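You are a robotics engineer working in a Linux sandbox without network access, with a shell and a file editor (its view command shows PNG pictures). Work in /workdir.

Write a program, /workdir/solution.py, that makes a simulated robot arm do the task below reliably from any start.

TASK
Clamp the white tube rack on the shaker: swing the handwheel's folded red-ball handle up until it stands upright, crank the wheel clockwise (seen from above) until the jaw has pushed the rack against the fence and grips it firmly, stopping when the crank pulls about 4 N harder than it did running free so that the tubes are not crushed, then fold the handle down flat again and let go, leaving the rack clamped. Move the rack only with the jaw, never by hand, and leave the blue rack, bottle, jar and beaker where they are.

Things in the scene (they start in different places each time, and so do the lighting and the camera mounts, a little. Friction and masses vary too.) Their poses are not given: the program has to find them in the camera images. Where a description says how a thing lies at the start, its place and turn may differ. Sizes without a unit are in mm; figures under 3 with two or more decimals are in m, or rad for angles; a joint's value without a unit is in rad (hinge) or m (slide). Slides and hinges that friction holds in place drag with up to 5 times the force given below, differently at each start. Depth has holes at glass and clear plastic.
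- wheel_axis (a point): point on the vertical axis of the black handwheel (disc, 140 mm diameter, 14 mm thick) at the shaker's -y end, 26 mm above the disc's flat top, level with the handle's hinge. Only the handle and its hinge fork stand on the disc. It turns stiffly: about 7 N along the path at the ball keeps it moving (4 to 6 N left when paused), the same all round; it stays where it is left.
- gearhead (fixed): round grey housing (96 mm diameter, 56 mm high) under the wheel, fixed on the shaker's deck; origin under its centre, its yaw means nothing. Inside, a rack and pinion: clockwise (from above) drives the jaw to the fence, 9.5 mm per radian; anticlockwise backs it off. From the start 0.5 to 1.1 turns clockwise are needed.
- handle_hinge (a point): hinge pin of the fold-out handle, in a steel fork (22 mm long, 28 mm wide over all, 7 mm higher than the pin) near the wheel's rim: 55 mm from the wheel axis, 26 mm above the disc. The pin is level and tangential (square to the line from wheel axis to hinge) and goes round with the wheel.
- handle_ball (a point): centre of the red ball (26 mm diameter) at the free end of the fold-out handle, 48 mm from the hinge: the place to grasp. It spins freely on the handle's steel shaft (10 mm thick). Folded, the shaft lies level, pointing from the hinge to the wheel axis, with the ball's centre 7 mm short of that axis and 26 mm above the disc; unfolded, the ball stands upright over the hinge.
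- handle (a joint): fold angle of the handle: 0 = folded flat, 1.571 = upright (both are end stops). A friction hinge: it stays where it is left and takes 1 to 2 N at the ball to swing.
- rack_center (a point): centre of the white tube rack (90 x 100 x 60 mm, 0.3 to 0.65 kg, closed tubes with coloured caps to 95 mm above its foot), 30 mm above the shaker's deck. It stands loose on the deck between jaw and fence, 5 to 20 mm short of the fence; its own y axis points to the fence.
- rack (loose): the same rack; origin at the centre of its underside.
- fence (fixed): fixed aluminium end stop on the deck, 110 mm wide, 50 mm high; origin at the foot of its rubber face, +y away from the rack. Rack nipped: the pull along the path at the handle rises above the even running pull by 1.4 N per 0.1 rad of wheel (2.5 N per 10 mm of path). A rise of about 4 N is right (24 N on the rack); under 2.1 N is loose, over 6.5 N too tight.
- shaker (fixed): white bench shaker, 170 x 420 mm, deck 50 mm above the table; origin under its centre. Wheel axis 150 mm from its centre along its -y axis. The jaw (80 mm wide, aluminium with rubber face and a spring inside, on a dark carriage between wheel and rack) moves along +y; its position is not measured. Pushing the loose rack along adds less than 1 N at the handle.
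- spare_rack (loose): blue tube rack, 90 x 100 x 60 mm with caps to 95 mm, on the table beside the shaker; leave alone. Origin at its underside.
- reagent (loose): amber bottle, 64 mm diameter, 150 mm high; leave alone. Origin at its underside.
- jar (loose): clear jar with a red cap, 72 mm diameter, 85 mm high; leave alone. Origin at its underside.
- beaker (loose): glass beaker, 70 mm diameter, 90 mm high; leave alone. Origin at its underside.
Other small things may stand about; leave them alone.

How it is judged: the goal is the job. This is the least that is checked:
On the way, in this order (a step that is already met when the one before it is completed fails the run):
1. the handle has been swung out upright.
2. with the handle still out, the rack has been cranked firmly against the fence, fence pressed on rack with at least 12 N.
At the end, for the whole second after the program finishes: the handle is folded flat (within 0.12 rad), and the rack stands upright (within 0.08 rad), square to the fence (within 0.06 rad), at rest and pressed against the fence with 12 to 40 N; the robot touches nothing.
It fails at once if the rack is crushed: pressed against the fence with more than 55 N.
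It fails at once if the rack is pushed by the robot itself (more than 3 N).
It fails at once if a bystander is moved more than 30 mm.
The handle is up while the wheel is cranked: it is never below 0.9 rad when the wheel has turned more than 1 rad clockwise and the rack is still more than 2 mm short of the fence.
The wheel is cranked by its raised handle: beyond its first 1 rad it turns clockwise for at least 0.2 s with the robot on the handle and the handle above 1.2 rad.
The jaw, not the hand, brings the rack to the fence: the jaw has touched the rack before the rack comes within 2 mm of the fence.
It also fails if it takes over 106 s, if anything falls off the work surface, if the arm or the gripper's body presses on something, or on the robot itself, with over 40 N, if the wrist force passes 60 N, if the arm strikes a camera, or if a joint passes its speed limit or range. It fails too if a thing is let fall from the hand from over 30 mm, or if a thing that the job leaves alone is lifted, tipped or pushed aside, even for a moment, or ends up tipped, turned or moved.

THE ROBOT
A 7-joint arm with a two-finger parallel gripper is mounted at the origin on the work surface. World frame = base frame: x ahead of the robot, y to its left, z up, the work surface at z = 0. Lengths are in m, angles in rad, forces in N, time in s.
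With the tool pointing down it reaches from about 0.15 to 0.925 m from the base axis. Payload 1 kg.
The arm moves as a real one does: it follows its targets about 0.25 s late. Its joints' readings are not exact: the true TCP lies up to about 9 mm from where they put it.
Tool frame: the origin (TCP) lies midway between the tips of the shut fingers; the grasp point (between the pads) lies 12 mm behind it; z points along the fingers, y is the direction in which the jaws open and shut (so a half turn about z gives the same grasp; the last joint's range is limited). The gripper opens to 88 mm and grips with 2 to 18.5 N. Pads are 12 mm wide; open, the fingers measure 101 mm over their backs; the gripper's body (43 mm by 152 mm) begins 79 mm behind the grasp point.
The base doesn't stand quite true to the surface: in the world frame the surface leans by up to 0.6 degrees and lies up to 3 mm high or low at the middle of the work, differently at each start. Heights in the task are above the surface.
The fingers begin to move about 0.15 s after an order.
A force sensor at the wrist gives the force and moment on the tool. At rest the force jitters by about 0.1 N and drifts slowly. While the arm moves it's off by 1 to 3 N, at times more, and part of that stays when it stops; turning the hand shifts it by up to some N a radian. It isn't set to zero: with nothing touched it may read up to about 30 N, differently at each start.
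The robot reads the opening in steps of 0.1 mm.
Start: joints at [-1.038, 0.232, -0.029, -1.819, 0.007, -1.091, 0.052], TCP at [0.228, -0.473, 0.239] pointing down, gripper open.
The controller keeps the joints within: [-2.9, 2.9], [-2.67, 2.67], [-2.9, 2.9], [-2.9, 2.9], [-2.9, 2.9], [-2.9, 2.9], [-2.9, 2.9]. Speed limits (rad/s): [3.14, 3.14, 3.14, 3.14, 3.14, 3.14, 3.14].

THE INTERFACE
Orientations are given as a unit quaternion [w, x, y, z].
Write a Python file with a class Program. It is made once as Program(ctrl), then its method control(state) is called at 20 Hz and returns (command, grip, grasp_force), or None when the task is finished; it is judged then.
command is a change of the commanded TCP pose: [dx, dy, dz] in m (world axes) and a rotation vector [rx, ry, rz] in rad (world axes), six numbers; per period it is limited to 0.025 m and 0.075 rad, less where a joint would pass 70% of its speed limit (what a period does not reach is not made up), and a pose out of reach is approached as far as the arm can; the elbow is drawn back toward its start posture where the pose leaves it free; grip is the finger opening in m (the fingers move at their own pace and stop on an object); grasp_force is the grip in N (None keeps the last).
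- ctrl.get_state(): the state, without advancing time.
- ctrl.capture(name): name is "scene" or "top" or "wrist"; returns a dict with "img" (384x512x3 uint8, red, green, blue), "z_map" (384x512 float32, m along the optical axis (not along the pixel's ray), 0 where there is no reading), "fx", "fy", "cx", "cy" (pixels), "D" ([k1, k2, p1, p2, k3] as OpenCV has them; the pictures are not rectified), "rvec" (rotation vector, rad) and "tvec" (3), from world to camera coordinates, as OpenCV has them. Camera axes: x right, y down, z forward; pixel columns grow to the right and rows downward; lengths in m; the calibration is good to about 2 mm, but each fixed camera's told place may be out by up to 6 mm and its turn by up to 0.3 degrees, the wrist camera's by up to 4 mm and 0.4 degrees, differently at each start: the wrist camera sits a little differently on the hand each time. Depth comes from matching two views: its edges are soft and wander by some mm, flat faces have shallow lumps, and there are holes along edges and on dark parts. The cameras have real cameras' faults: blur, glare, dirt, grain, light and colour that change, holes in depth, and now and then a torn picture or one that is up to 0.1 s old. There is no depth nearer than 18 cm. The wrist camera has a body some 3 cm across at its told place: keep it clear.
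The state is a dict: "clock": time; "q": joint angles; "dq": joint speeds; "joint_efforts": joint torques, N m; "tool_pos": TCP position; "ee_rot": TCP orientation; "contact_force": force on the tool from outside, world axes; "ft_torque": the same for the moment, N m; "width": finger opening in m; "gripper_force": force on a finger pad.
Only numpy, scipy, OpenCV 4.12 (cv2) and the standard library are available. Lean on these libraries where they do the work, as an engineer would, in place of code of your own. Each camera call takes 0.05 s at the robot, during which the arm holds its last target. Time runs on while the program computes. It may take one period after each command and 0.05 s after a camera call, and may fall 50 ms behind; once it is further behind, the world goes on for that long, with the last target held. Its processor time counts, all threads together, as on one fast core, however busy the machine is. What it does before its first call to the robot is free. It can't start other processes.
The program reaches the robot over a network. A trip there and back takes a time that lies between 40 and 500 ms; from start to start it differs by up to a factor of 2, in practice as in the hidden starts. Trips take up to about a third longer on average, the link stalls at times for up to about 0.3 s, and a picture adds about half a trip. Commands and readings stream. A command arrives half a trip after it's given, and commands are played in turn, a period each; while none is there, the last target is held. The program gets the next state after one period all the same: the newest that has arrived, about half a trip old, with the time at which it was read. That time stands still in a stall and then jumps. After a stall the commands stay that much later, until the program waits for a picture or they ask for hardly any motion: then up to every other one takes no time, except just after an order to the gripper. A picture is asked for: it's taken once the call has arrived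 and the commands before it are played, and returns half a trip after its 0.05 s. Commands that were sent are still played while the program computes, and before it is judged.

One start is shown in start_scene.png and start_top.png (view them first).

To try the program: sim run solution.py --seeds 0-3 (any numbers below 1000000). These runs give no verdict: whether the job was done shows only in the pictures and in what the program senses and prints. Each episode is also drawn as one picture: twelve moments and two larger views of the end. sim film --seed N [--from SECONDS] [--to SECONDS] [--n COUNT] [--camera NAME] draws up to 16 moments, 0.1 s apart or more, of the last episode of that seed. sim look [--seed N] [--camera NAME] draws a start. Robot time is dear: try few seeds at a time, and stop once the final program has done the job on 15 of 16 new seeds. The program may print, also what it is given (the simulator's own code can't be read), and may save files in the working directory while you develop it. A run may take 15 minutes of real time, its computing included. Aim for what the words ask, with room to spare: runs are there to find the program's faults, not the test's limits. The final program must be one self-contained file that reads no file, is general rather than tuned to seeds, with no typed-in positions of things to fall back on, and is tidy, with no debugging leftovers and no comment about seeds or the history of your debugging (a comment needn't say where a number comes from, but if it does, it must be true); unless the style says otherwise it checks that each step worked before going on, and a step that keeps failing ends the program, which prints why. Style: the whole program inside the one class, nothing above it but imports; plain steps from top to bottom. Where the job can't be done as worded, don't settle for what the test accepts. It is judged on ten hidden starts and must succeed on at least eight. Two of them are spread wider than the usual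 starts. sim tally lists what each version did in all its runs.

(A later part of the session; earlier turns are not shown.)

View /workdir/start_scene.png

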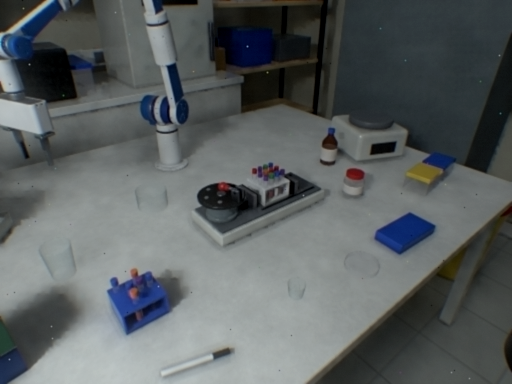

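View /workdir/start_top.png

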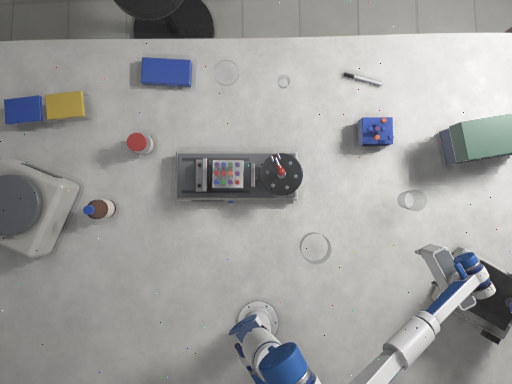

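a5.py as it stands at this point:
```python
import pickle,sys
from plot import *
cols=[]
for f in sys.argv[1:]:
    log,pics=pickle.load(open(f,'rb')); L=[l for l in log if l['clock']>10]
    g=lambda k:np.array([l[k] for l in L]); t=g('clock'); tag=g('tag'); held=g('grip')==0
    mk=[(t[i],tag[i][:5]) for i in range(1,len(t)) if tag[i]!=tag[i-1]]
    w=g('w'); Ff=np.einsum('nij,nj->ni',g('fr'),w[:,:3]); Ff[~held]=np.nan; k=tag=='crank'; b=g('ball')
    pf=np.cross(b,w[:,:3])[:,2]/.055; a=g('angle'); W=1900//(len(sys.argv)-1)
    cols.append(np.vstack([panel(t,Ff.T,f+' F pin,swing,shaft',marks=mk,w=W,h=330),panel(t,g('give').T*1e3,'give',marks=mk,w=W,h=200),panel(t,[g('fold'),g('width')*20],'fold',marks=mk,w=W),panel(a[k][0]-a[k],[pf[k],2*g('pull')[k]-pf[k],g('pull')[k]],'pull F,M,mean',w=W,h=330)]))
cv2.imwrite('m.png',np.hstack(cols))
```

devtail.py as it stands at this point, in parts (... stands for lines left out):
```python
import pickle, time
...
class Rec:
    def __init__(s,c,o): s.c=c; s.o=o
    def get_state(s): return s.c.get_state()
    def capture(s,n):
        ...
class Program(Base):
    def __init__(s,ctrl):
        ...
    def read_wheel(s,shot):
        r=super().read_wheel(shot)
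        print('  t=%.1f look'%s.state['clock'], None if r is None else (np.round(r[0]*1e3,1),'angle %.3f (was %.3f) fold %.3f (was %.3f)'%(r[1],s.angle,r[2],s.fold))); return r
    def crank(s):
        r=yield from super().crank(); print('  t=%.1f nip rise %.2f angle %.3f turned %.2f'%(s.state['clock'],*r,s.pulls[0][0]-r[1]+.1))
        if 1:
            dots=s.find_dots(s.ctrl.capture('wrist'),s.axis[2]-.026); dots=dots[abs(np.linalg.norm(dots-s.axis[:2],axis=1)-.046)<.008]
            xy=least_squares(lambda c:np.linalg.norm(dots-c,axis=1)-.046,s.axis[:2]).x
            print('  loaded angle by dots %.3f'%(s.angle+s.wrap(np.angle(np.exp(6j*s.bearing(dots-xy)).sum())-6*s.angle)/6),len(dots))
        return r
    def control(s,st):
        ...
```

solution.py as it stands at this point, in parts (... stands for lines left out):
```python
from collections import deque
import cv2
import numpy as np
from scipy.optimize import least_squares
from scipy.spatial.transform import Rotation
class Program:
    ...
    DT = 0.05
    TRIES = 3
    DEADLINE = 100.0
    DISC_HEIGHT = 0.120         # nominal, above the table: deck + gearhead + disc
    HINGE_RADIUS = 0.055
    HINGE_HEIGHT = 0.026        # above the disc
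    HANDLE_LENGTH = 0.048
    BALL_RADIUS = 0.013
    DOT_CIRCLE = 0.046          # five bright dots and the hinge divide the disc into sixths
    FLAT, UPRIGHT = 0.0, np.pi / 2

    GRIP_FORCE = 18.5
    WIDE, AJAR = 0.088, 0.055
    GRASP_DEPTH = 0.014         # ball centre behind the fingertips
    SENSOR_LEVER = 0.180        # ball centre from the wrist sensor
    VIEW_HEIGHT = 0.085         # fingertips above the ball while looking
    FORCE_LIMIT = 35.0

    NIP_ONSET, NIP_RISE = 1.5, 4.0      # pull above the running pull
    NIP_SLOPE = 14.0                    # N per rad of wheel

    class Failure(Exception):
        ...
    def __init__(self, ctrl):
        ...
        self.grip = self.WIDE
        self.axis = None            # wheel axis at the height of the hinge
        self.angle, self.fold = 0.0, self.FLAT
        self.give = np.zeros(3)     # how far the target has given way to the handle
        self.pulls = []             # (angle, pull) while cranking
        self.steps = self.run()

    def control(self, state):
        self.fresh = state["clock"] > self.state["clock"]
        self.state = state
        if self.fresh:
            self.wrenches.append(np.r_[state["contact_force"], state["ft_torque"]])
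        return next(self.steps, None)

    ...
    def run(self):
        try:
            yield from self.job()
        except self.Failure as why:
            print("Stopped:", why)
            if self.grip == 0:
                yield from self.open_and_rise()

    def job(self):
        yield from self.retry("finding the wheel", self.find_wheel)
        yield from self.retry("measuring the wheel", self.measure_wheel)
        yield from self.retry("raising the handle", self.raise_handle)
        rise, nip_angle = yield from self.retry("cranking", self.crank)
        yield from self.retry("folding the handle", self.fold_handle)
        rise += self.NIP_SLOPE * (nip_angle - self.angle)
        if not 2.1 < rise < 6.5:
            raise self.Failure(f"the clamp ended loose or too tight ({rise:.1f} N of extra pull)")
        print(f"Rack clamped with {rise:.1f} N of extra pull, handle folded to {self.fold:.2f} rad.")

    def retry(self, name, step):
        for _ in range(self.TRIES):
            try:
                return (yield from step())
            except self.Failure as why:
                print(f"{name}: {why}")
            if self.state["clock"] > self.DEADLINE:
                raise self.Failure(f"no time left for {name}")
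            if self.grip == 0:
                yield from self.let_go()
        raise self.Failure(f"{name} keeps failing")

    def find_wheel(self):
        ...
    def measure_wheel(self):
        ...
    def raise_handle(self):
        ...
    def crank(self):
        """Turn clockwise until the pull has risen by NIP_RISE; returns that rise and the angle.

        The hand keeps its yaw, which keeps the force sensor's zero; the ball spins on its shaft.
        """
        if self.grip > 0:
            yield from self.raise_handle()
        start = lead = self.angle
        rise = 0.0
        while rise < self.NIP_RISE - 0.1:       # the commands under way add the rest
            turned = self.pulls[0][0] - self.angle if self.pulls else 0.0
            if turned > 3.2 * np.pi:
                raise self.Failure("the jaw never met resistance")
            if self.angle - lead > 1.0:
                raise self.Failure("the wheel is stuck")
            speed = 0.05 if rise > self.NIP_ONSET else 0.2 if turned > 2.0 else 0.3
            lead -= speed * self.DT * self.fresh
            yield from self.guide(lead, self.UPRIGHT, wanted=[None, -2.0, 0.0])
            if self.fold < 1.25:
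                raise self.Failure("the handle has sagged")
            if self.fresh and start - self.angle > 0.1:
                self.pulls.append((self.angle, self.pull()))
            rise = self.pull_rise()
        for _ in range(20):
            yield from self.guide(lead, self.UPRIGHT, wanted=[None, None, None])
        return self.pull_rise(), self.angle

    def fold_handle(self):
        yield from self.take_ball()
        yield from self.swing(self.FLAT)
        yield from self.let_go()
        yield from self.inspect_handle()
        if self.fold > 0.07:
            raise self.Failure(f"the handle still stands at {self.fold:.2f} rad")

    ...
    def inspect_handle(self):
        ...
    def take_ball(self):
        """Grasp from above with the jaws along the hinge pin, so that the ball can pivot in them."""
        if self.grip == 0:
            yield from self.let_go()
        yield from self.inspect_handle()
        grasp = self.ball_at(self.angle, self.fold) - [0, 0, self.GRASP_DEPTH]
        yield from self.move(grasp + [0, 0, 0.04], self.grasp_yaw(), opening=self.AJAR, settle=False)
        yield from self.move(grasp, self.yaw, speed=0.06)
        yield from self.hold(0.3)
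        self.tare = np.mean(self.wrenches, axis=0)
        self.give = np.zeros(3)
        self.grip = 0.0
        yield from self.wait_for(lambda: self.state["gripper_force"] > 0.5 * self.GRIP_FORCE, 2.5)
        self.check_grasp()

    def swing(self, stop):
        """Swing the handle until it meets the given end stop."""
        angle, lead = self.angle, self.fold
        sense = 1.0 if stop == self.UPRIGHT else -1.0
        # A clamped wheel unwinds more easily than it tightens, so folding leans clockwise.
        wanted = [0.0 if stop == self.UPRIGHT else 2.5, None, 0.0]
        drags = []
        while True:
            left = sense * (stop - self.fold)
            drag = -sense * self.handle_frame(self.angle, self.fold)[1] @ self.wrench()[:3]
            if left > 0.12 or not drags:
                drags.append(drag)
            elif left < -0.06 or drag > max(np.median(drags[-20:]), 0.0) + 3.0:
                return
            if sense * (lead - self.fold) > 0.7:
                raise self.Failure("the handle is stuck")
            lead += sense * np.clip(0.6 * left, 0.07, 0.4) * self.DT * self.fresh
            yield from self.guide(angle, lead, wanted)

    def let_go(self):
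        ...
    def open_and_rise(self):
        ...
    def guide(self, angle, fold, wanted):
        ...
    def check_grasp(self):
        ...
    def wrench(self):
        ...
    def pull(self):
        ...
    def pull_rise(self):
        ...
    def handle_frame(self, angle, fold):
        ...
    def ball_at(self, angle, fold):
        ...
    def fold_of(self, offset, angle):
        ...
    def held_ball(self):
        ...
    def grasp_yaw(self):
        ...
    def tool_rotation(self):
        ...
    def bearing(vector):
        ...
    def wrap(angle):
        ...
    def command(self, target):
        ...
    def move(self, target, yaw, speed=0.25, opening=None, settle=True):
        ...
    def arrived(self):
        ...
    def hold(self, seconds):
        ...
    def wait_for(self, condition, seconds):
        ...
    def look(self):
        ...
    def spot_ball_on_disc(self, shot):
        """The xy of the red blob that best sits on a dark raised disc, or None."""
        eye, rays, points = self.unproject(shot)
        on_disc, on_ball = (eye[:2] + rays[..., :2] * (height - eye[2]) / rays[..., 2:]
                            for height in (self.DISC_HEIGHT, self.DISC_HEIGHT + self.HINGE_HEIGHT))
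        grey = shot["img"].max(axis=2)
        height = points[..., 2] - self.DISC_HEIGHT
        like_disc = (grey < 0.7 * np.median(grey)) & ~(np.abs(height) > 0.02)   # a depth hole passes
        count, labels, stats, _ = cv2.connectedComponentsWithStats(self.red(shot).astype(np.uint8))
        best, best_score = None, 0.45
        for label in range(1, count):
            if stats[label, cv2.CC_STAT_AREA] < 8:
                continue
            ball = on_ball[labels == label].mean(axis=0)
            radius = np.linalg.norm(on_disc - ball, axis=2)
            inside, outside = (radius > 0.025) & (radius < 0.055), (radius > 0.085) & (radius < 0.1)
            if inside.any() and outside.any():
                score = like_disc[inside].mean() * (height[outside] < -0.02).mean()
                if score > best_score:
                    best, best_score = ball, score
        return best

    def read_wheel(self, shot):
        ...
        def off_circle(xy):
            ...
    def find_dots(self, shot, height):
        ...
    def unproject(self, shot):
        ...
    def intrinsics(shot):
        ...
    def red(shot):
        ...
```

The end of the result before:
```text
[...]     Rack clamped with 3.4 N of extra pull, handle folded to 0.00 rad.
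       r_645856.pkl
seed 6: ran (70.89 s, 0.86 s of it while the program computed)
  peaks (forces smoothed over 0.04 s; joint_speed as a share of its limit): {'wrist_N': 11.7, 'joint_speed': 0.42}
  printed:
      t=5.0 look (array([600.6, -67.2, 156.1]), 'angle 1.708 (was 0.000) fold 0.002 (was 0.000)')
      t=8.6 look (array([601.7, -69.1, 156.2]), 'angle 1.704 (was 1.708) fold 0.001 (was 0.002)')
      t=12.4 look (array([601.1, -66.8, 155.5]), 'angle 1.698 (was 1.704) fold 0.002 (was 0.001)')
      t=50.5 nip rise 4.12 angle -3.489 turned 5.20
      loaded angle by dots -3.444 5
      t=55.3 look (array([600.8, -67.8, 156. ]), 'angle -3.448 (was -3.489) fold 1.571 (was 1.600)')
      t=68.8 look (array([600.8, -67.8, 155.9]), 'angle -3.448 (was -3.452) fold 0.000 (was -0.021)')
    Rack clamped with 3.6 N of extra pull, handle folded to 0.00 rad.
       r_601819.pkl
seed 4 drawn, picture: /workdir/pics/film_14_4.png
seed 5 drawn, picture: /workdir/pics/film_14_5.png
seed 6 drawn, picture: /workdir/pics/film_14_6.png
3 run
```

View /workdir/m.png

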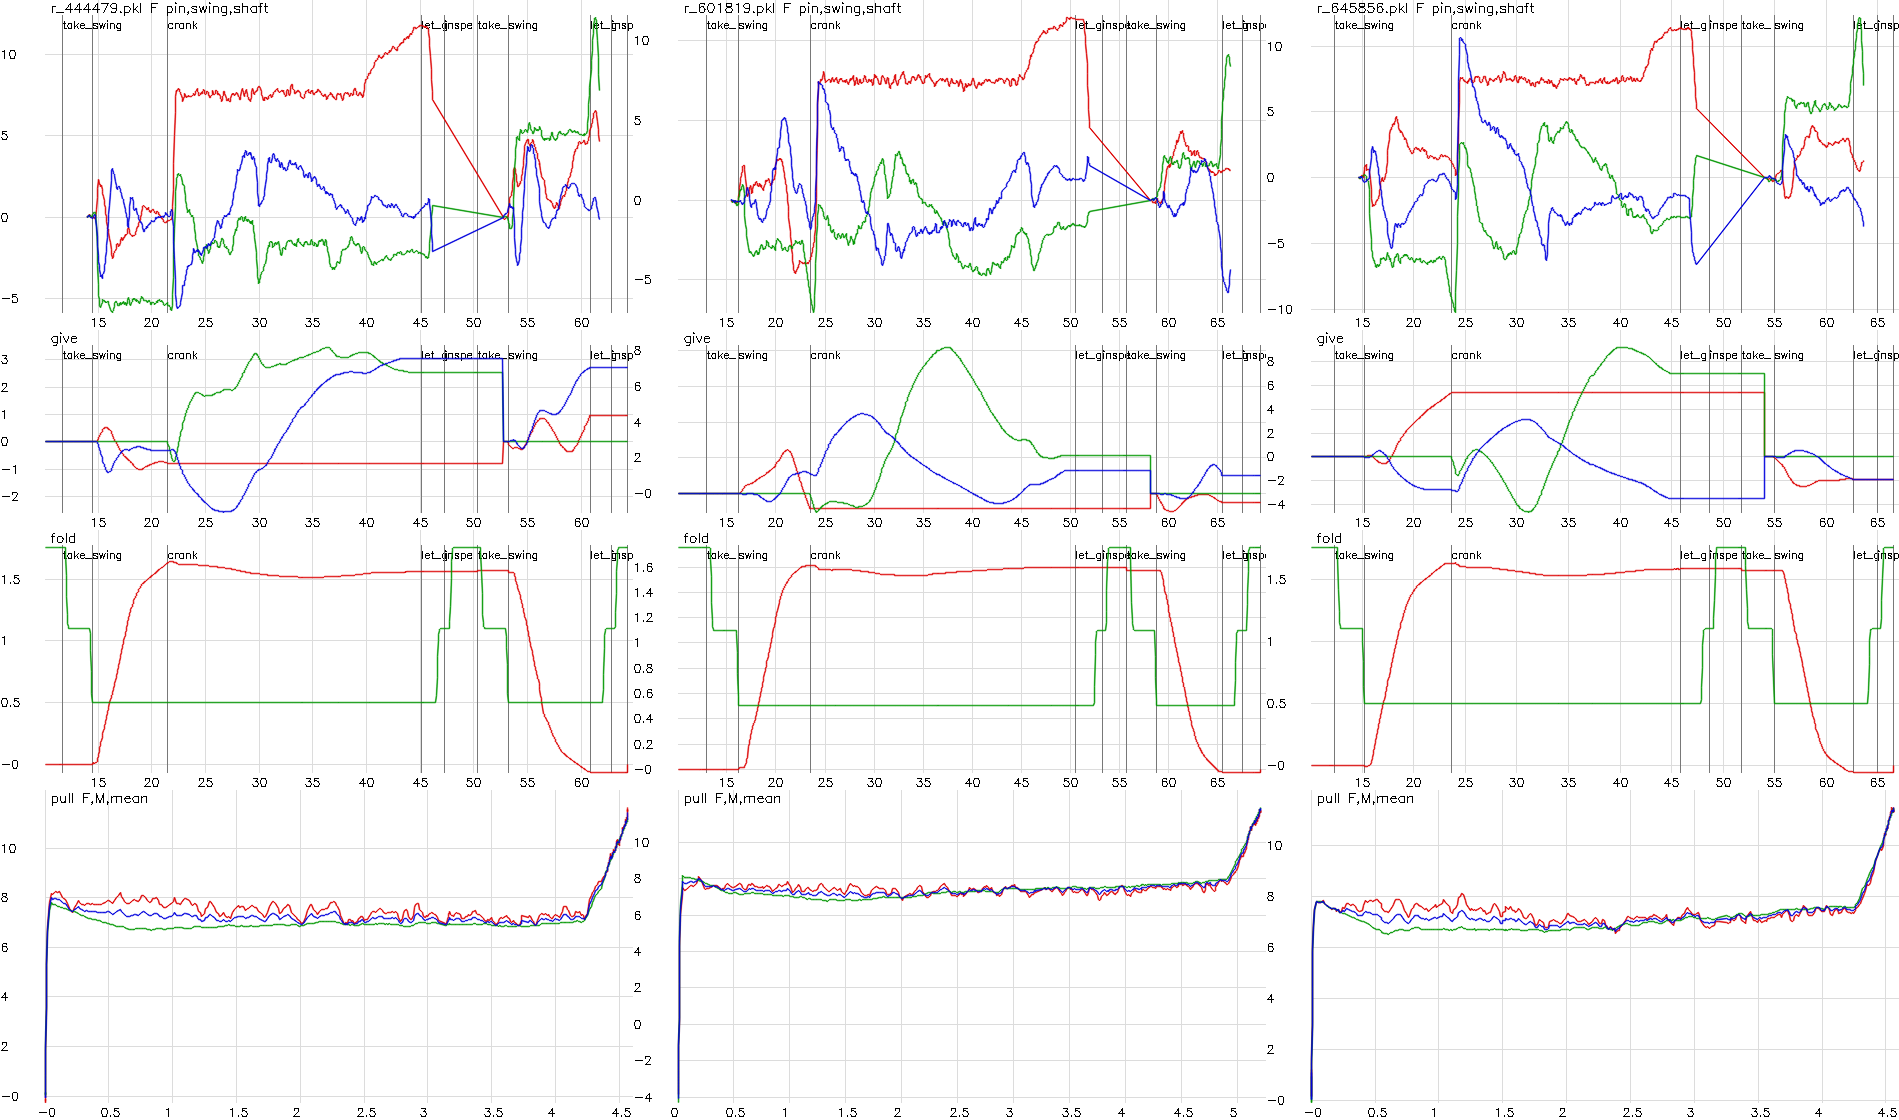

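```bash
cd /workdir; python3 - <<'E'
import pickle,glob,cv2,numpy as np
from scipy.spatial.transform import Rotation as R
from solution import Program
ims=[]
for f in sorted(glob.glob('r_*')):
    log,pics=pickle.load(open(f,'rb')); c=pics[4][1]
    l=min(log,key=lambda l:abs(l['clock']-pics[4][2])); Rt=R.from_quat(l['ee_rot'],scalar_first=True)
    im=cv2.resize(c['img'][190:370,170:350,::-1],None,fx=3.5,fy=3.5,interpolation=cv2.INTER_CUBIC)
    ims.append(im); print(Rt.inv().apply(l['w'][:3]))
cv2.imwrite('m.png',np.hstack(ims))
E
```

View /workdir/m.png

View /workdir/pics/film_14_4.png

```text
[-11.36132426   3.81356288  -0.38830322]
[10.84852695  3.7118382  -1.19188383]
[10.65683931 -4.87242975  1.54781414]
```

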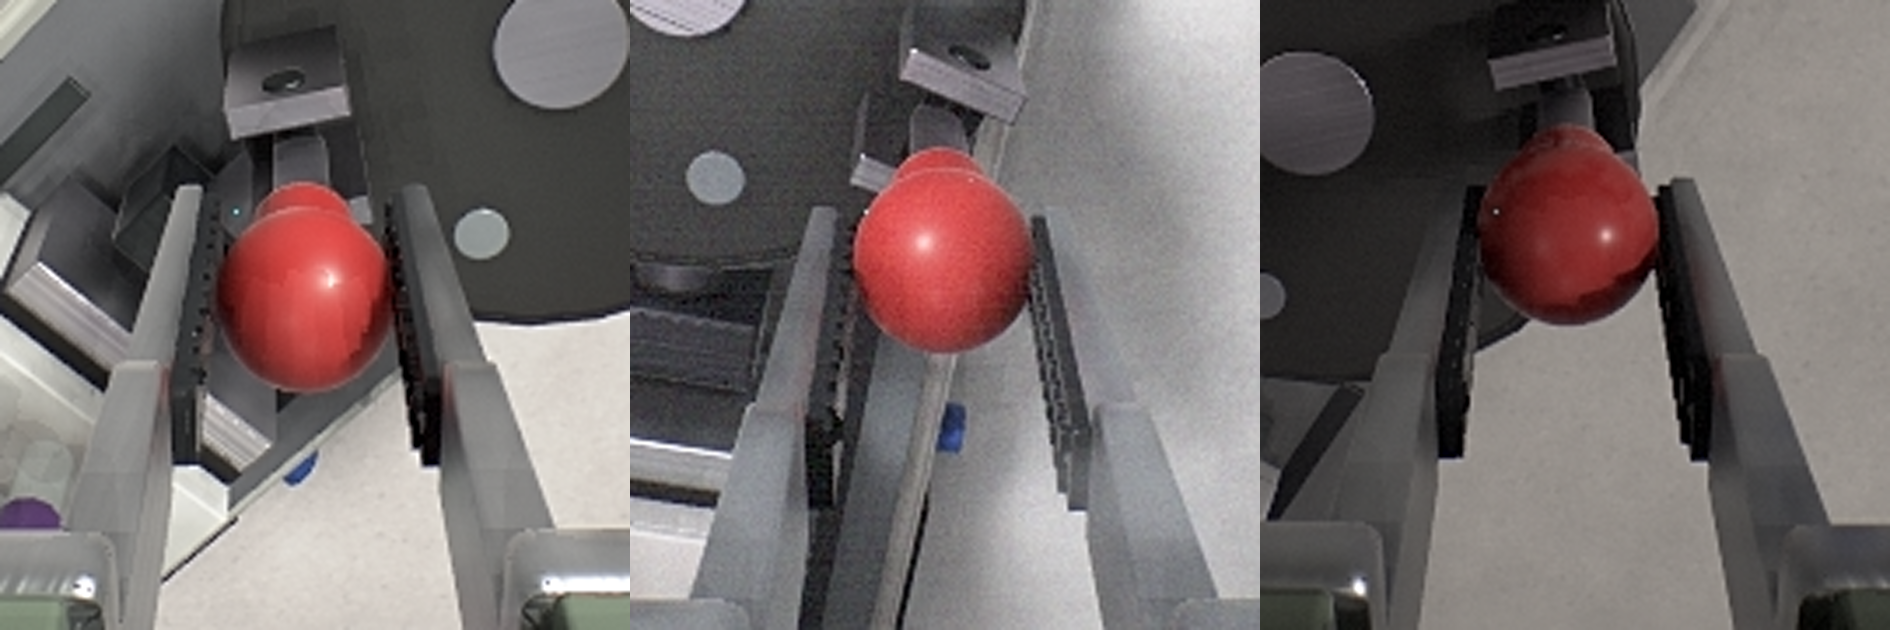

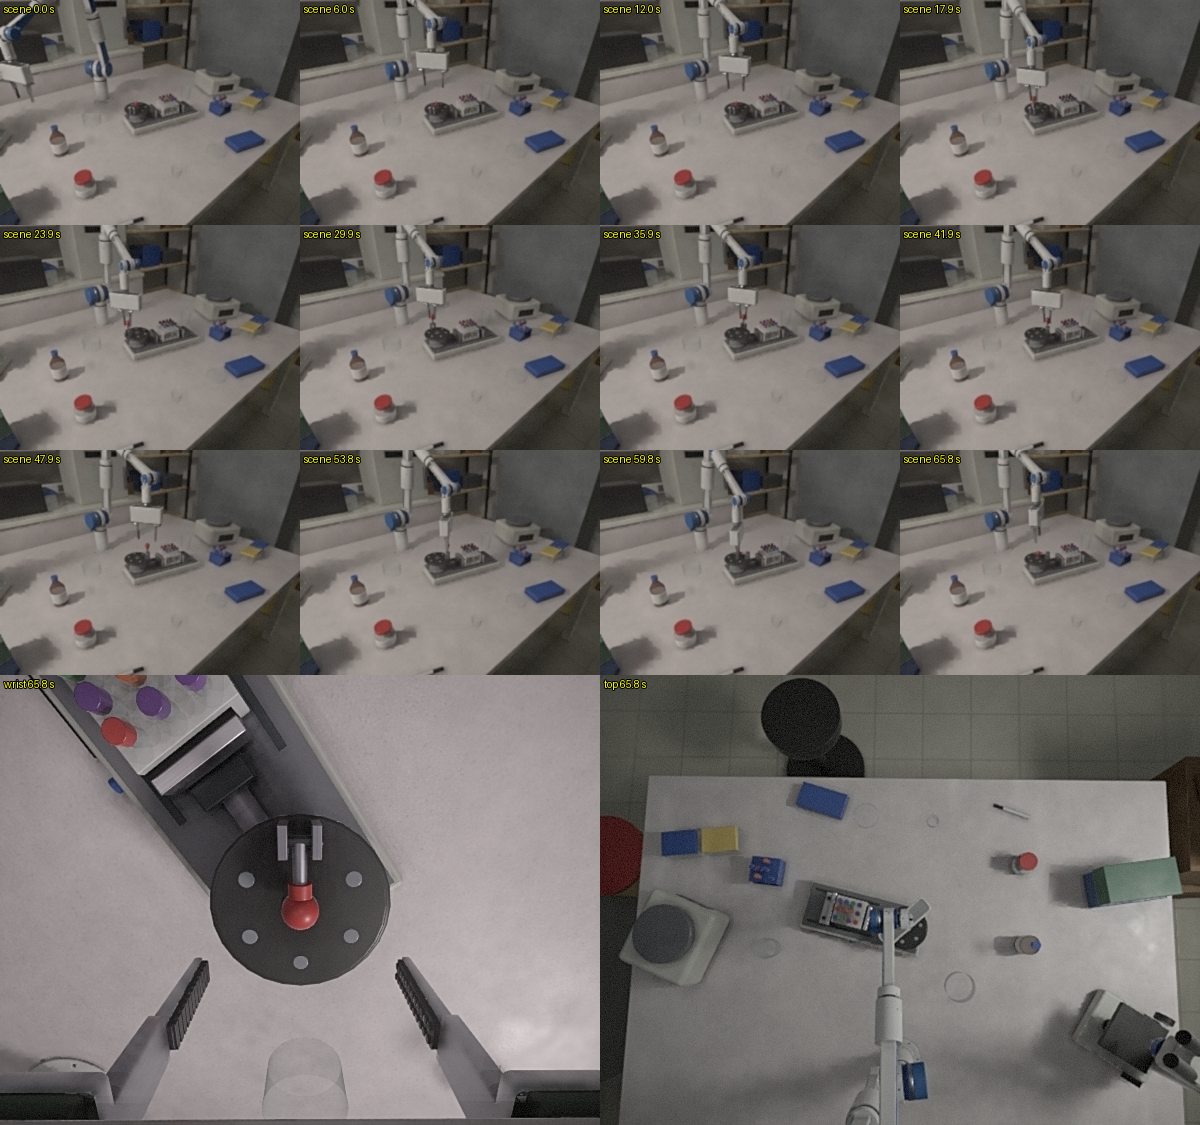

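```bash
cd /workdir; mv r_* old; python3 - <<'E'
s=open('solution.py').read()
def rep(a,b):
    global s
    assert s.count(a)==1,a
    s=s.replace(a,b)
rep('''        rise, nip_angle = yield from self.retry("cranking", self.crank)
''','''        rise = yield from self.retry("cranking", self.crank)
        yield from self.let_go()
        yield from self.retry("reading the wheel's angle", self.inspect_handle)
        nip_angle = self.angle
''')
rep("returns that rise and the angle.","returns the rise that was reached.")
rep('''        return self.pull_rise(), self.angle
''','''        rise = self.pull_rise()
        if rise < 2.5:
            raise self.Failure("the rise in pull did not last")
        return rise
''')
rep('''        if self.grip == 0:
            yield from self.let_go()
        yield from self.inspect_handle()
        grasp''','''        yield from self.inspect_handle()
        grasp''')
rep("elif left < -0.06 or","elif left < -0.1 or")
rep('''        """Swing the handle until it meets the given end stop."""''','''        """Swing the handle until the end stop is felt, or the hand is past it by more than pad flex."""''')
rep("NIP_RISE - 0.1:       # the commands under way add the rest","NIP_RISE:")
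rep("# ball centre from the wrist sensor","# wrist moment per N of sideways force at the ball")
open('solution.py','w').write(s)
d=open('devtail.py').read()
a=d.index("        r=yield from super().crank()"); b=d.index("    def control")
d=d[:a]+"        r=yield from super().crank(); print('  t=%.1f nip rise %.2f turned %.2f'%(s.state['clock'],r,s.pulls[0][0]-s.angle+.1)); return r\n"+d[b:]
d=d.replace("        print('  t=%.1f look'","        if r is None or s.state['clock']>20: print('  t=%.1f look'")
open('devtail.py','w').write(d)
E
cat solution.py devtail.py > dev.py; sim run dev.py --seeds 100-103; python3 a5.py r_*
```

View /workdir/m.png

```text
seed 100: ran (11.81 s, 1.02 s of it while the program computed)
  peaks (forces smoothed over 0.04 s; joint_speed as a share of its limit): {'wrist_N': 0.25, 'joint_speed': 0.17}
  printed:
    measuring the wheel: the wrist camera cannot make out the wheel
    measuring the wheel: the wrist camera cannot make out the wheel
    measuring the wheel: the wrist camera cannot make out the wheel
    Stopped: measuring the wheel keeps failing
       r_566935.pkl
seed 101: ran (10.94 s, 0.67 s of it while the program computed)
  peaks (forces smoothed over 0.04 s; joint_speed as a share of its limit): {'wrist_N': 0.23, 'joint_speed': 0.19}
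  printed:
    measuring the wheel: the wrist camera cannot make out the wheel
    measuring the wheel: the wrist camera cannot make out the wheel
    measuring the wheel: the wrist camera cannot make out the wheel
    Stopped: measuring the wheel keeps failing
       r_491951.pkl
seed 102: ran (12.32 s, 1.8 s of it while the program computed)
  peaks (forces smoothed over 0.04 s; joint_speed as a share of its limit): {'wrist_N': 0.29, 'joint_speed': 0.19}
  printed:
    measuring the wheel: the wrist camera cannot make out the wheel
    measuring the wheel: the wrist camera cannot make out the wheel
    measuring the wheel: the wrist camera cannot make out the wheel
    Stopped: measuring the wheel keeps failing
       r_464540.pkl
seed 103: ran (12.79 s, 1.93 s of it while the program computed)
  peaks (forces smoothed over 0.04 s; joint_speed as a share of its limit): {'wrist_N': 0.2, 'joint_speed': 0.17}
  printed:
    measuring the wheel: the wrist camera cannot make out the wheel
    measuring the wheel: the wrist camera cannot make out the wheel
    measuring the wheel: the wrist camera cannot make out the wheel
    Stopped: measuring the wheel keeps failing
       r_643323.pkl
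seed 100 drawn, picture: /workdir/pics/film_18_100.png
seed 101 drawn, picture: /workdir/pics/film_18_101.png
seed 102 drawn, picture: /workdir/pics/film_18_102.png
seed 103 drawn, picture: /workdir/pics/film_18_103.png
4 run
/workdir/plot.py:5: RuntimeWarning: All-NaN slice encountered
  lo=min(np.nanmin(y) for y in ys); hi=max(np.nanmax(y) for y in ys)+1e-9
Traceback (most recent call last):
  File "/workdir/a5.py", line 10, in <module>
    cols.append(np.vstack([panel(t,Ff.T,f+' F pin,swing,shaft',marks=mk,w=W,h=330),panel(t,g('give').T*1e3,'give',marks=mk,w=W,h=200),panel(t,[g('fold'),g('width')*20],'fold',marks=mk,w=W),panel(a[k][0]-a[k],[pf[k],2*g('pull')[k]-pf[k],g('pull')[k]],'pull F,M,mean',w=W,h=330)]))
                           ~~~~~^^^^^^^^^^^^^^^^^^^^^^^^^^^^^^^^^^^^^^^^^^^^^^^^^^
  File "/workdir/plot.py", line 9, in panel
    for t in ticks(lo,hi,9): cv2.line(im,(45,int(Y(t))),(w,int(Y(t))),(220,)*3); cv2.putText(im,'%.3g'%round(t,6),(0,int(Y(t))+4),0,.4,(0,0,0))
             ~~~~~^^^^^^^^^
  File "/workdir/plot.py", line 8, in ticks
    s=(b-a)/n; m=10**np.floor(np.log10(s)); s=min(k*m for k in(1,2,5,10) if k*m>=s); return np.arange(np.ceil(a/s)*s,b,s)
                                              ~~~^^^^^^^^^^^^^^^^^^^^^^^^^^^^^^^^^^
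ValueError: min() iterable argument is empty
```

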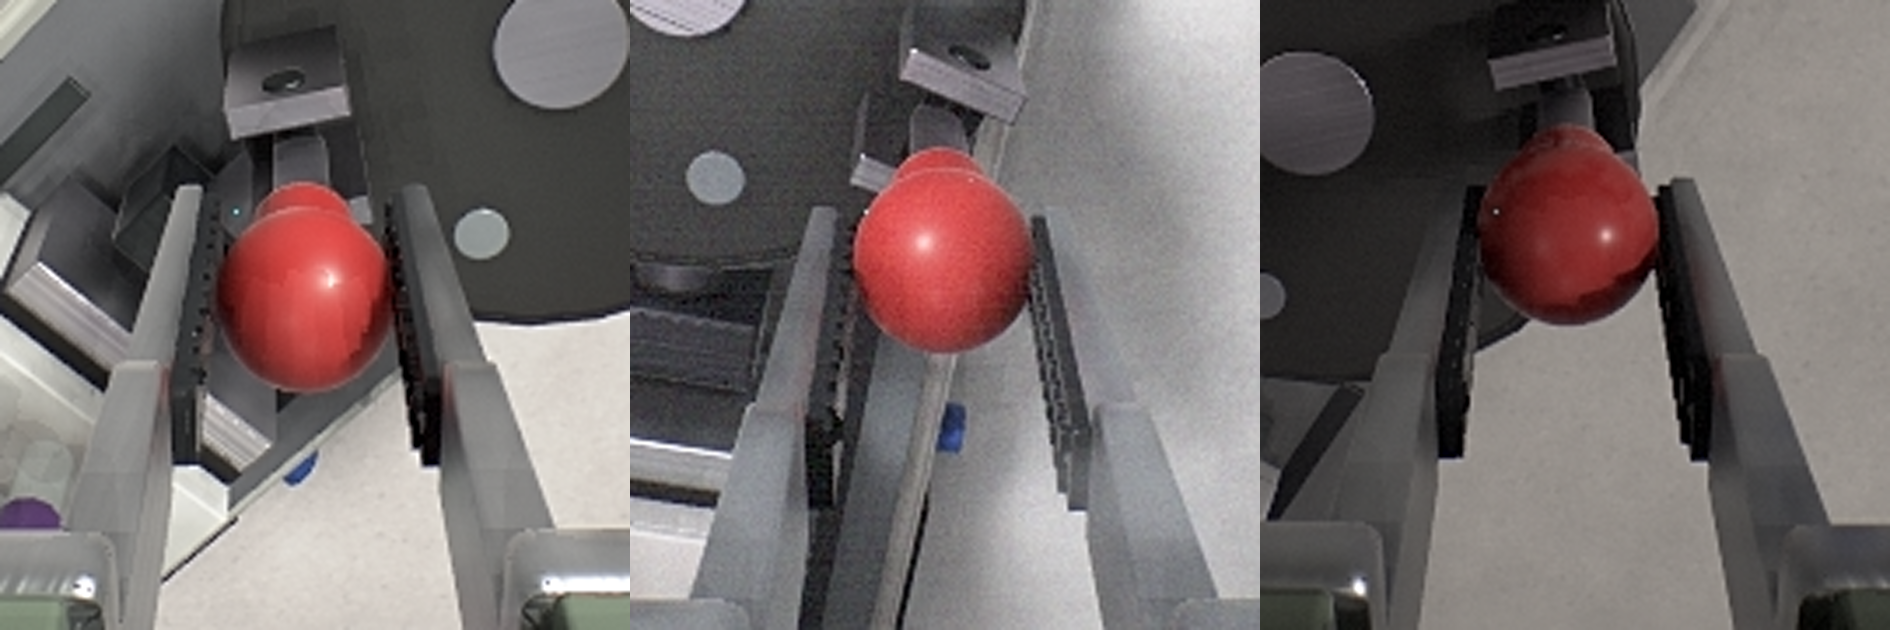

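```bash
cd /workdir; grep -n "look'" devtail.py | cut -c1-80; sed -i "s/s.fold))); return r/s.fold)))\n        return r/" devtail.py; mv r_* old
cat > v3.py <<'E'
import pickle,glob,numpy as np,cv2
from solution import Program
np.set_printoptions(precision=4,suppress=True)
class C:
    def get_state(s): return dict(tool_pos=np.zeros(3),ee_rot=np.array([0,1.,0,0]))
P=Program(C()); rng=np.random.default_rng(0)
def var(c):
    im=c['img'].astype('f4'); u=lambda a:dict(c,img=np.clip(a,0,255).astype('u1'))
    z=c['z_map'].copy(); z[cv2.GaussianBlur(rng.normal(size=z.shape),(0,0),4)>0]=0
    return [c,u(im*.5+rng.normal(0,3,im.shape)),u(im*1.4),u(cv2.GaussianBlur(im,(0,0),1.5)),u(im*[1.15,1,.85]),u(im*[.85,1,1.15]),u(im*.8+35),dict(c,z_map=z)]
for f in sorted(glob.glob('old/r_*')):
    log,pics=pickle.load(open(f,'rb')); out=[]
    for n,c,t,ax in pics[:7]:
        if n=='top':
            r=[P.spot_ball_on_disc(v) for v in var(c)]; out.append(''.join('-' if x is None else '.' if np.linalg.norm(x-r[0])<.01 else 'X' for x in r))
        else:
            P.axis=ax; r=[P.read_wheel(v) for v in var(c)]
            out.append(''.join('-' if x is None else '.' if r[0] and np.linalg.norm(x[0]-r[0][0])<.001 and abs(x[1]-r[0][1])<.02 and abs(x[2]-r[0][2])<.04 else 'X' for x in r))
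    print(f,*out)
E
python3 v3.py
```

```text
14:        if r is None or s.state['clock']>20: print('  t=%.1f look'%s.state['c
old/r_444479.pkl .......- ........ ........ ........ -------- ........ ........
old/r_464540.pkl .......- ........ ........ ........ ........ ........ ........
old/r_491951.pkl .......- ........ ........ ........ ........ ........ ........
old/r_566935.pkl .......- ........ ........ ........ ........ ........ ........
old/r_601819.pkl ........ ........ ........ ........ -------- ........ ........
old/r_609628.pkl ........ ........ ........ ........ .......- ........
old/r_634070.pkl .......- ........ ........ ........ ........ ........
old/r_643323.pkl .......- ........ .......- ........ ........ ........ ........
old/r_645856.pkl ........ ........ ........ ........ -------- ........ ........
```

```bash
cd /workdir; python3 - <<'E'
s=open('solution.py').read()
def rep(a,b):
    global s
    assert s.count(a)==1,a
    s=s.replace(a,b)
rep('''            inside, outside = (radius > 0.025) & (radius < 0.055), (radius > 0.085) & (radius < 0.1)
''','''            inside = (radius > 0.025) & (radius < 0.055)
            outside = (radius > 0.085) & (radius < 0.1) & np.isfinite(height)
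''')
rep("if stats[label, cv2.CC_STAT_AREA] < 8:","if not 8 <= stats[label, cv2.CC_STAT_AREA] <= 500:")
open('solution.py','w').write(s)
E
python3 v3.py | cut -c1-26; sim run solution.py --seeds 200-203
```

```text
old/r_444479.pkl ........ 
old/r_464540.pkl ........ 
old/r_491951.pkl ........ 
old/r_566935.pkl ........ 
old/r_601819.pkl ........ 
old/r_609628.pkl ........ 
old/r_634070.pkl ........ 
old/r_643323.pkl ........ 
old/r_645856.pkl ........ 
seed 200: ran (68.18 s, 0.53 s of it while the program computed)
  peaks (forces smoothed over 0.04 s; joint_speed as a share of its limit): {'wrist_N': 12.8, 'joint_speed': 0.42}
  printed:
    Rack clamped with 3.8 N of extra pull, handle folded to 0.00 rad.
seed 201: ran (69.83 s, 0.47 s of it while the program computed)
  peaks (forces smoothed over 0.04 s; joint_speed as a share of its limit): {'wrist_N': 11.68, 'joint_speed': 0.43}
  printed:
    Rack clamped with 4.2 N of extra pull, handle folded to 0.00 rad.
seed 202: ran (64.58 s, 0.42 s of it while the program computed)
  peaks (forces smoothed over 0.04 s; joint_speed as a share of its limit): {'wrist_N': 12.23, 'joint_speed': 0.42}
  printed:
    Rack clamped with 4.2 N of extra pull, handle folded to 0.00 rad.
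seed 203: ran (70.33 s, 0.25 s of it while the program computed)
  peaks (forces smoothed over 0.04 s; joint_speed as a share of its limit): {'wrist_N': 12.42, 'joint_speed': 0.44}
  printed:
    Rack clamped with 4.2 N of extra pull, handle folded to 0.00 rad.
seed 200 drawn, picture: /workdir/pics/film_22_200.png
seed 201 drawn, picture: /workdir/pics/film_22_201.png
seed 202 drawn, picture: /workdir/pics/film_22_202.png
seed 203 drawn, picture: /workdir/pics/film_22_203.png
4 run
```

```bash
cd /workdir; sim run solution.py --seeds 204-209 | grep -v drawn
```

View /workdir/pics/film_22_201.png

```text
seed 204: ran (63.27 s, 0.39 s of it while the program computed)
  peaks (forces smoothed over 0.04 s; joint_speed as a share of its limit): {'wrist_N': 12.49, 'joint_speed': 0.42}
  printed:
    Rack clamped with 4.4 N of extra pull, handle folded to 0.00 rad.
seed 205: ran (64.1 s, 0.5 s of it while the program computed)
  peaks (forces smoothed over 0.04 s; joint_speed as a share of its limit): {'wrist_N': 12.61, 'joint_speed': 0.42}
  printed:
    Rack clamped with 4.1 N of extra pull, handle folded to 0.00 rad.
seed 206: ran (58.77 s, 0.66 s of it while the program computed)
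  peaks (forces smoothed over 0.04 s; joint_speed as a share of its limit): {'wrist_N': 12.16, 'joint_speed': 0.43}
  printed:
    Rack clamped with 4.2 N of extra pull, handle folded to 0.00 rad.
seed 207: ran (67.53 s, 0.41 s of it while the program computed)
  peaks (forces smoothed over 0.04 s; joint_speed as a share of its limit): {'wrist_N': 12.5, 'joint_speed': 0.42}
  printed:
    Rack clamped with 4.2 N of extra pull, handle folded to 0.00 rad.
seed 208: ran (71.25 s, 0.74 s of it while the program computed)
  peaks (forces smoothed over 0.04 s; joint_speed as a share of its limit): {'wrist_N': 13.52, 'joint_speed': 0.44}
  printed:
    Rack clamped with 4.3 N of extra pull, handle folded to 0.00 rad.
seed 209: ran (70.89 s, 0.39 s of it while the program computed)
  peaks (forces smoothed over 0.04 s; joint_speed as a share of its limit): {'wrist_N': 12.06, 'joint_speed': 0.42}
  printed:
    Rack clamped with 4.2 N of extra pull, handle folded to 0.00 rad.
6 run
```

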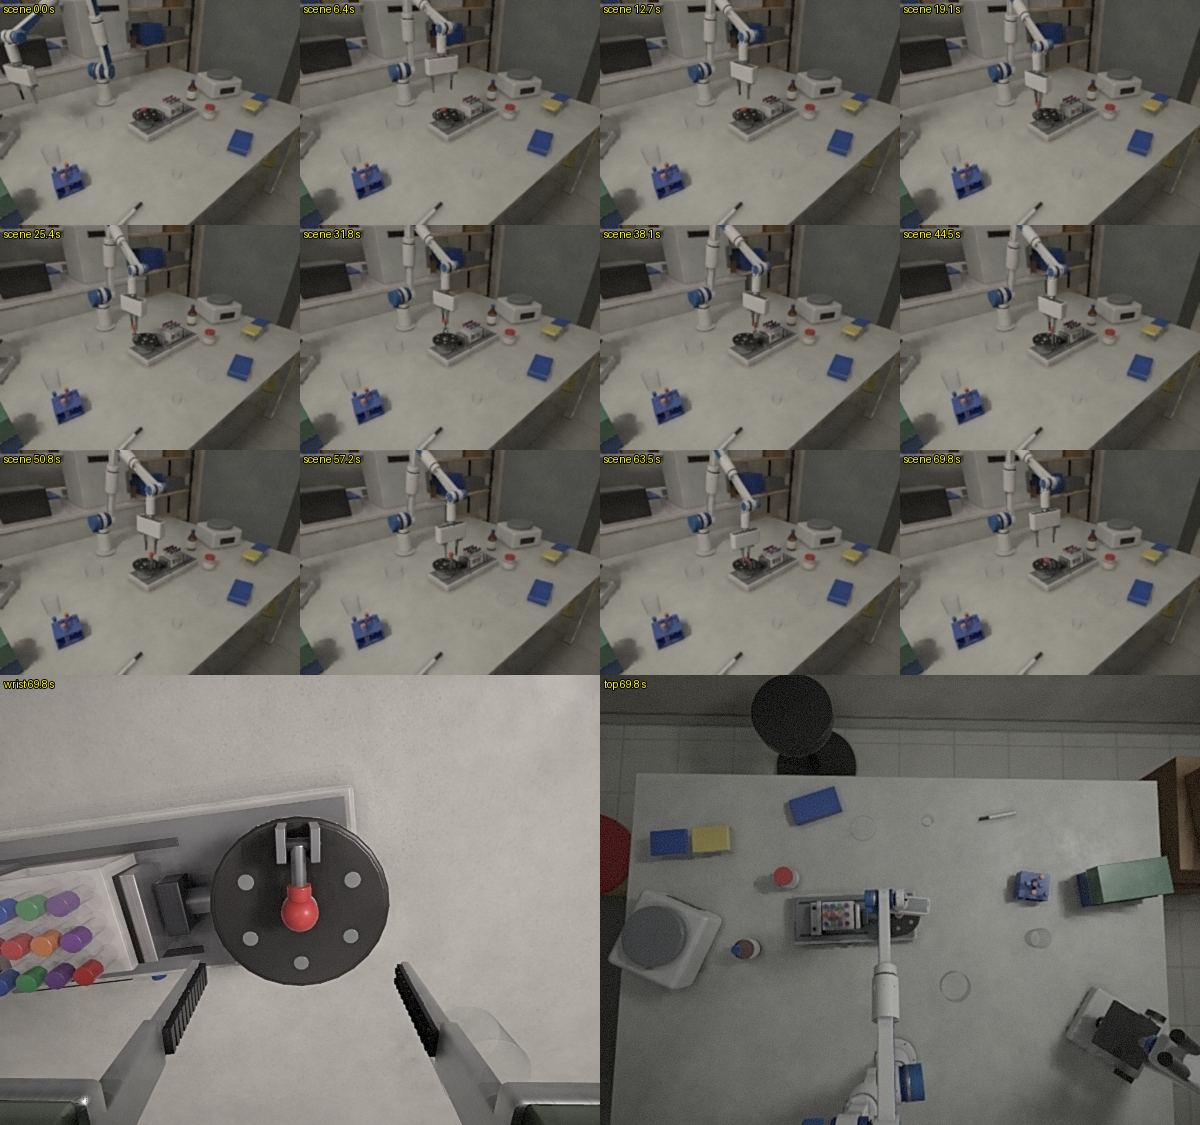

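```bash
cd /workdir; sim run solution.py --seeds 210-215 | grep -v drawn; sim tally; python3 - <<'E'
import cv2,glob,numpy as np
t=[]
for s in range(200,216):
    im=cv2.imread(glob.glob('pics/film_*_%d.png'%s)[0])
    t.append(np.hstack([cv2.resize(im[675:,:600],(280,210),interpolation=cv2.INTER_AREA),cv2.resize(im[790:990,760:980],(231,210))]))
    t[-1]=np.vstack([t[-1],np.hstack([cv2.resize(im[40:225,:300],(255,157)),cv2.resize(im[490:675,900:],(256,157))])])
cv2.imwrite('m.png',np.vstack([np.hstack(t[i:i+4]) for i in range(0,16,4)]))
E
```

View /workdir/m.png

```text
seed 210: ran (70.87 s, 0.97 s of it while the program computed)
  peaks (forces smoothed over 0.04 s; joint_speed as a share of its limit): {'wrist_N': 12.4, 'joint_speed': 0.42}
  printed:
    Rack clamped with 4.3 N of extra pull, handle folded to 0.00 rad.
seed 211: ran (71.87 s, 0.89 s of it while the program computed)
  peaks (forces smoothed over 0.04 s; joint_speed as a share of its limit): {'wrist_N': 12.57, 'joint_speed': 0.42}
  printed:
    Rack clamped with 4.4 N of extra pull, handle folded to 0.00 rad.
seed 212: ran (65.63 s, 0.94 s of it while the program computed)
  peaks (forces smoothed over 0.04 s; joint_speed as a share of its limit): {'wrist_N': 13.57, 'joint_speed': 0.42}
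  printed:
    Rack clamped with 4.0 N of extra pull, handle folded to 0.00 rad.
seed 213: ran (69.55 s, 1.07 s of it while the program computed)
  peaks (forces smoothed over 0.04 s; joint_speed as a share of its limit): {'wrist_N': 12.53, 'joint_speed': 0.42}
  printed:
    Rack clamped with 4.1 N of extra pull, handle folded to 0.00 rad.
seed 214: ran (73.15 s, 0.33 s of it while the program computed)
  peaks (forces smoothed over 0.04 s; joint_speed as a share of its limit): {'wrist_N': 12.31, 'joint_speed': 0.42}
  printed:
    Rack clamped with 4.5 N of extra pull, handle folded to 0.00 rad.
seed 215: ran (62.89 s, 0.21 s of it while the program computed)
  peaks (forces smoothed over 0.04 s; joint_speed as a share of its limit): {'wrist_N': 14.25, 'joint_speed': 0.42}
  printed:
    Rack clamped with 4.2 N of extra pull, handle folded to 0.00 rad.
6 run
version 1, probe0.py: 2 runs, on seeds 0-1; peak wrist force 0 N, highest fall 0 mm, largest shift of a thing to be left alone 0 mm
version 2, probe1.py: 3 runs, on seeds 0-2; peak wrist force 0 N, highest fall 0 mm, largest shift of a thing to be left alone 0 mm
version 3, probe2.py: 2 runs, on seeds 0-1; peak wrist force 20 N, highest fall 0 mm, largest shift of a thing to be left alone 0 mm
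version 4, dev.py: 2 runs, on seeds 2-3; peak wrist force 0 N, highest fall 0 mm, largest shift of a thing to be left alone 0 mm
version 5, dev.py: 2 runs, on seeds 2-3; peak wrist force 13 N, highest fall 0 mm, largest shift of a thing to be left alone 0 mm
version 6, dev.py: 3 runs, on seeds 4-6; peak wrist force 14 N, highest fall 0 mm, largest shift of a thing to be left alone 0 mm
version 7, dev.py: 4 runs, on seeds 100-103; peak wrist force 0 N, highest fall 0 mm, largest shift of a thing to be left alone 0 mm
version 8, solution.py as it stands: 16 runs, on seeds 200-215; peak wrist force 14 N, highest fall 0 mm, largest shift of a thing to be left alone 0 mm
```

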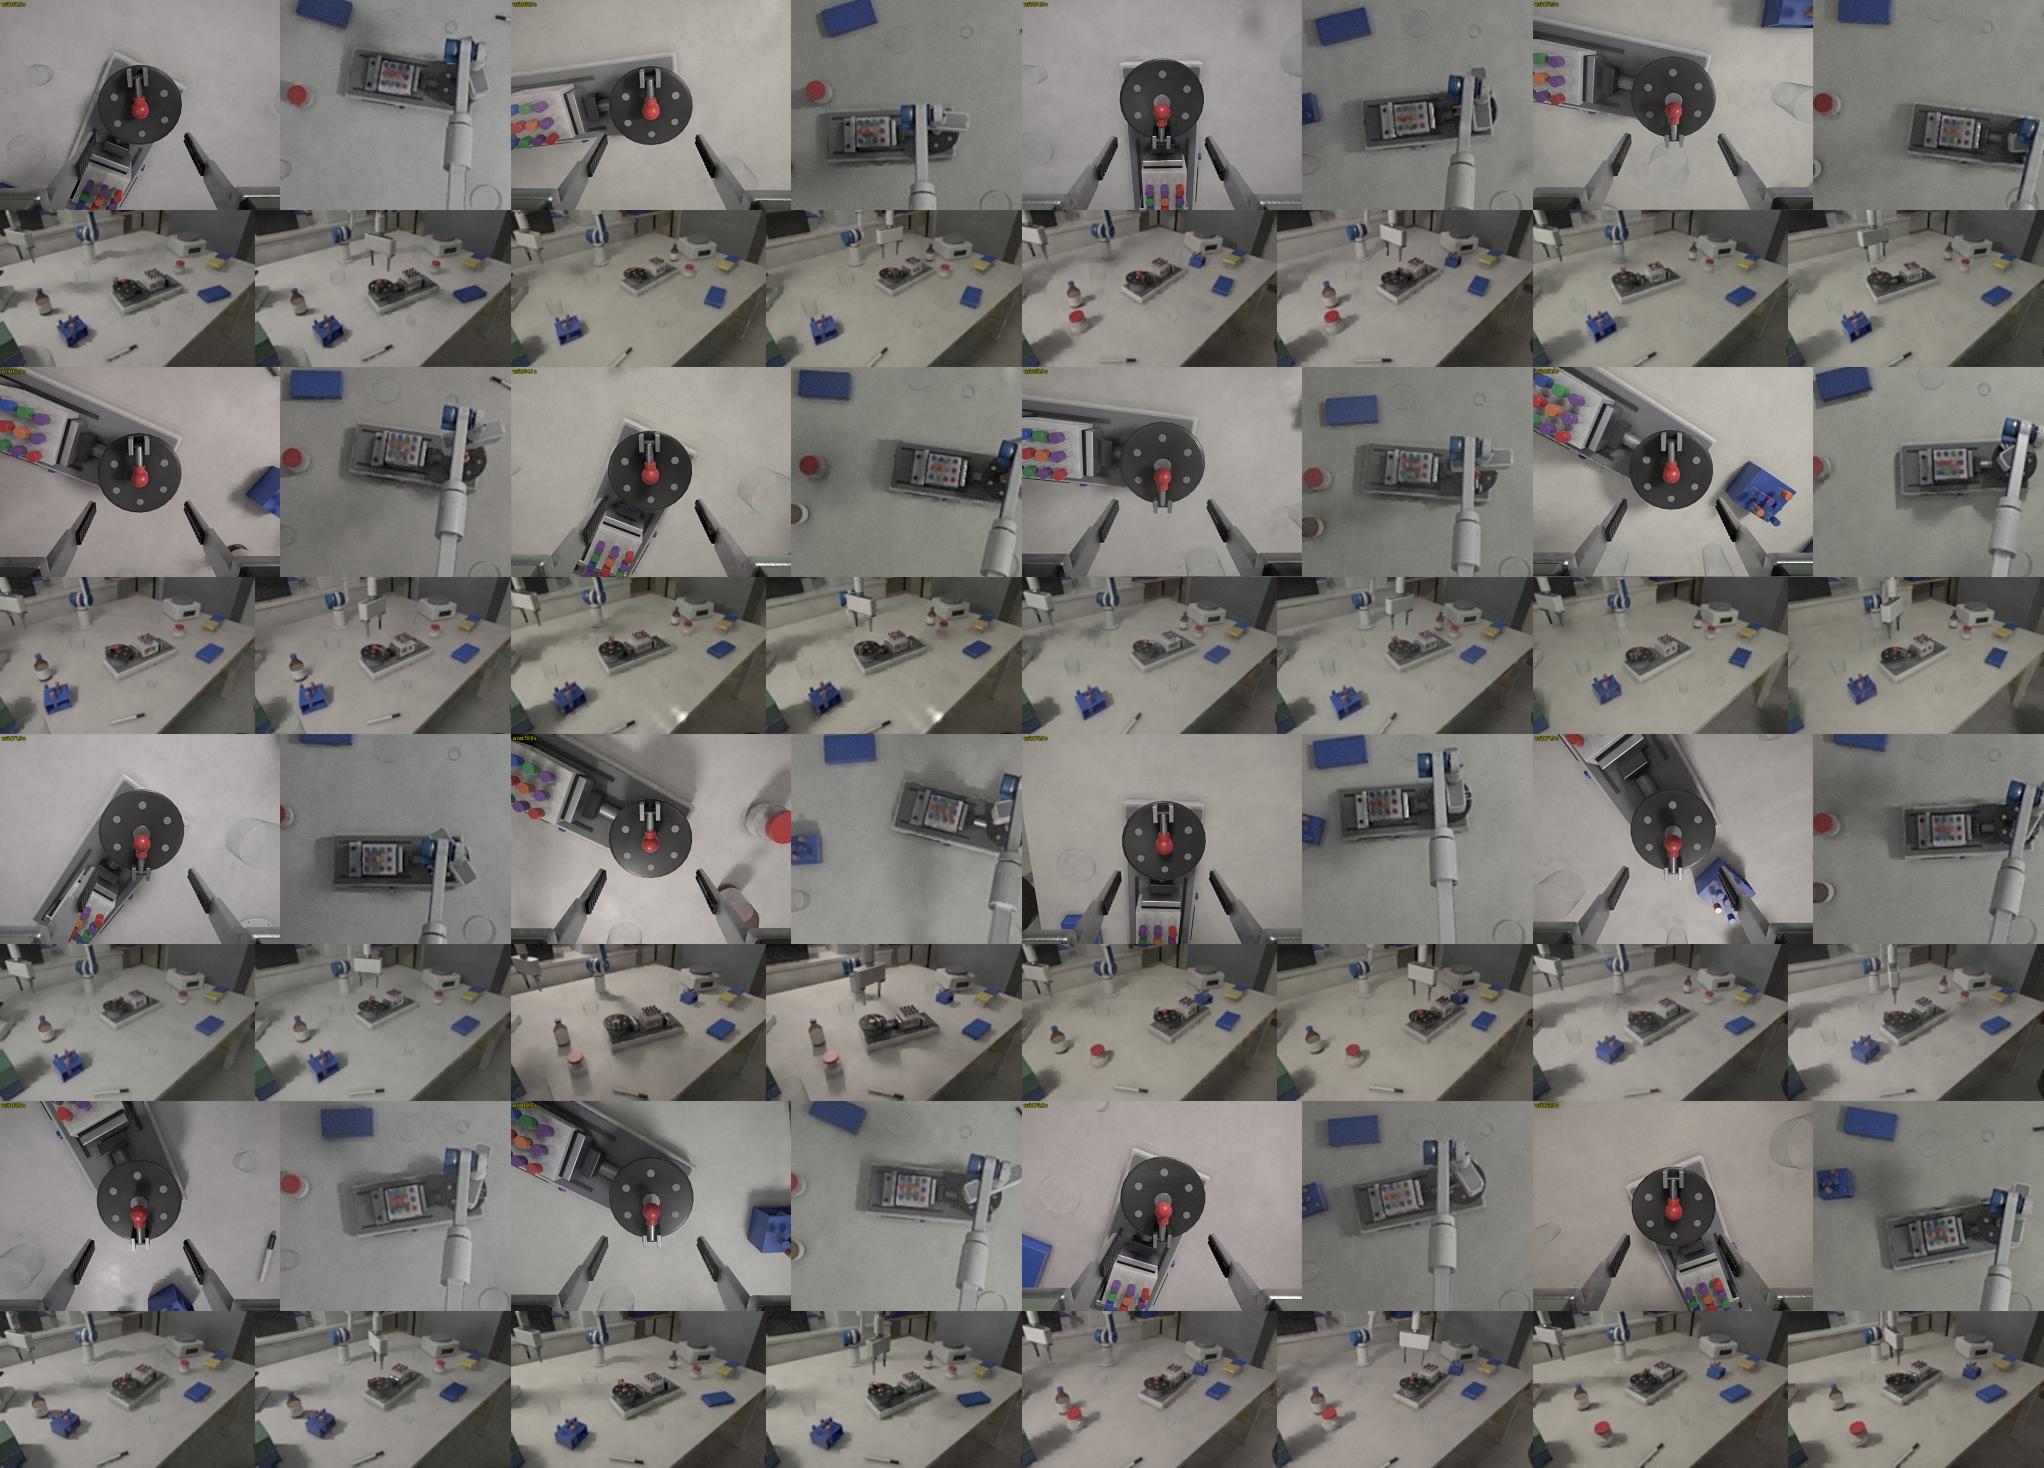

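```bash
cd /workdir; rm -rf old __pycache__ d0_*.pkl d1_*.pkl d2_*.pkl probe[012].py a[2345].py v[123].py plot.py s_dbg.py dev.py devtail.py m.png m2.png; ls; sim tally | tail -1
```

```text
pics
solution.py
start_scene.png
start_top.png
version 8, solution.py as it stands: 16 runs, on seeds 200-215; peak wrist force 14 N, highest fall 0 mm, largest shift of a thing to be left alone 0 mm
```

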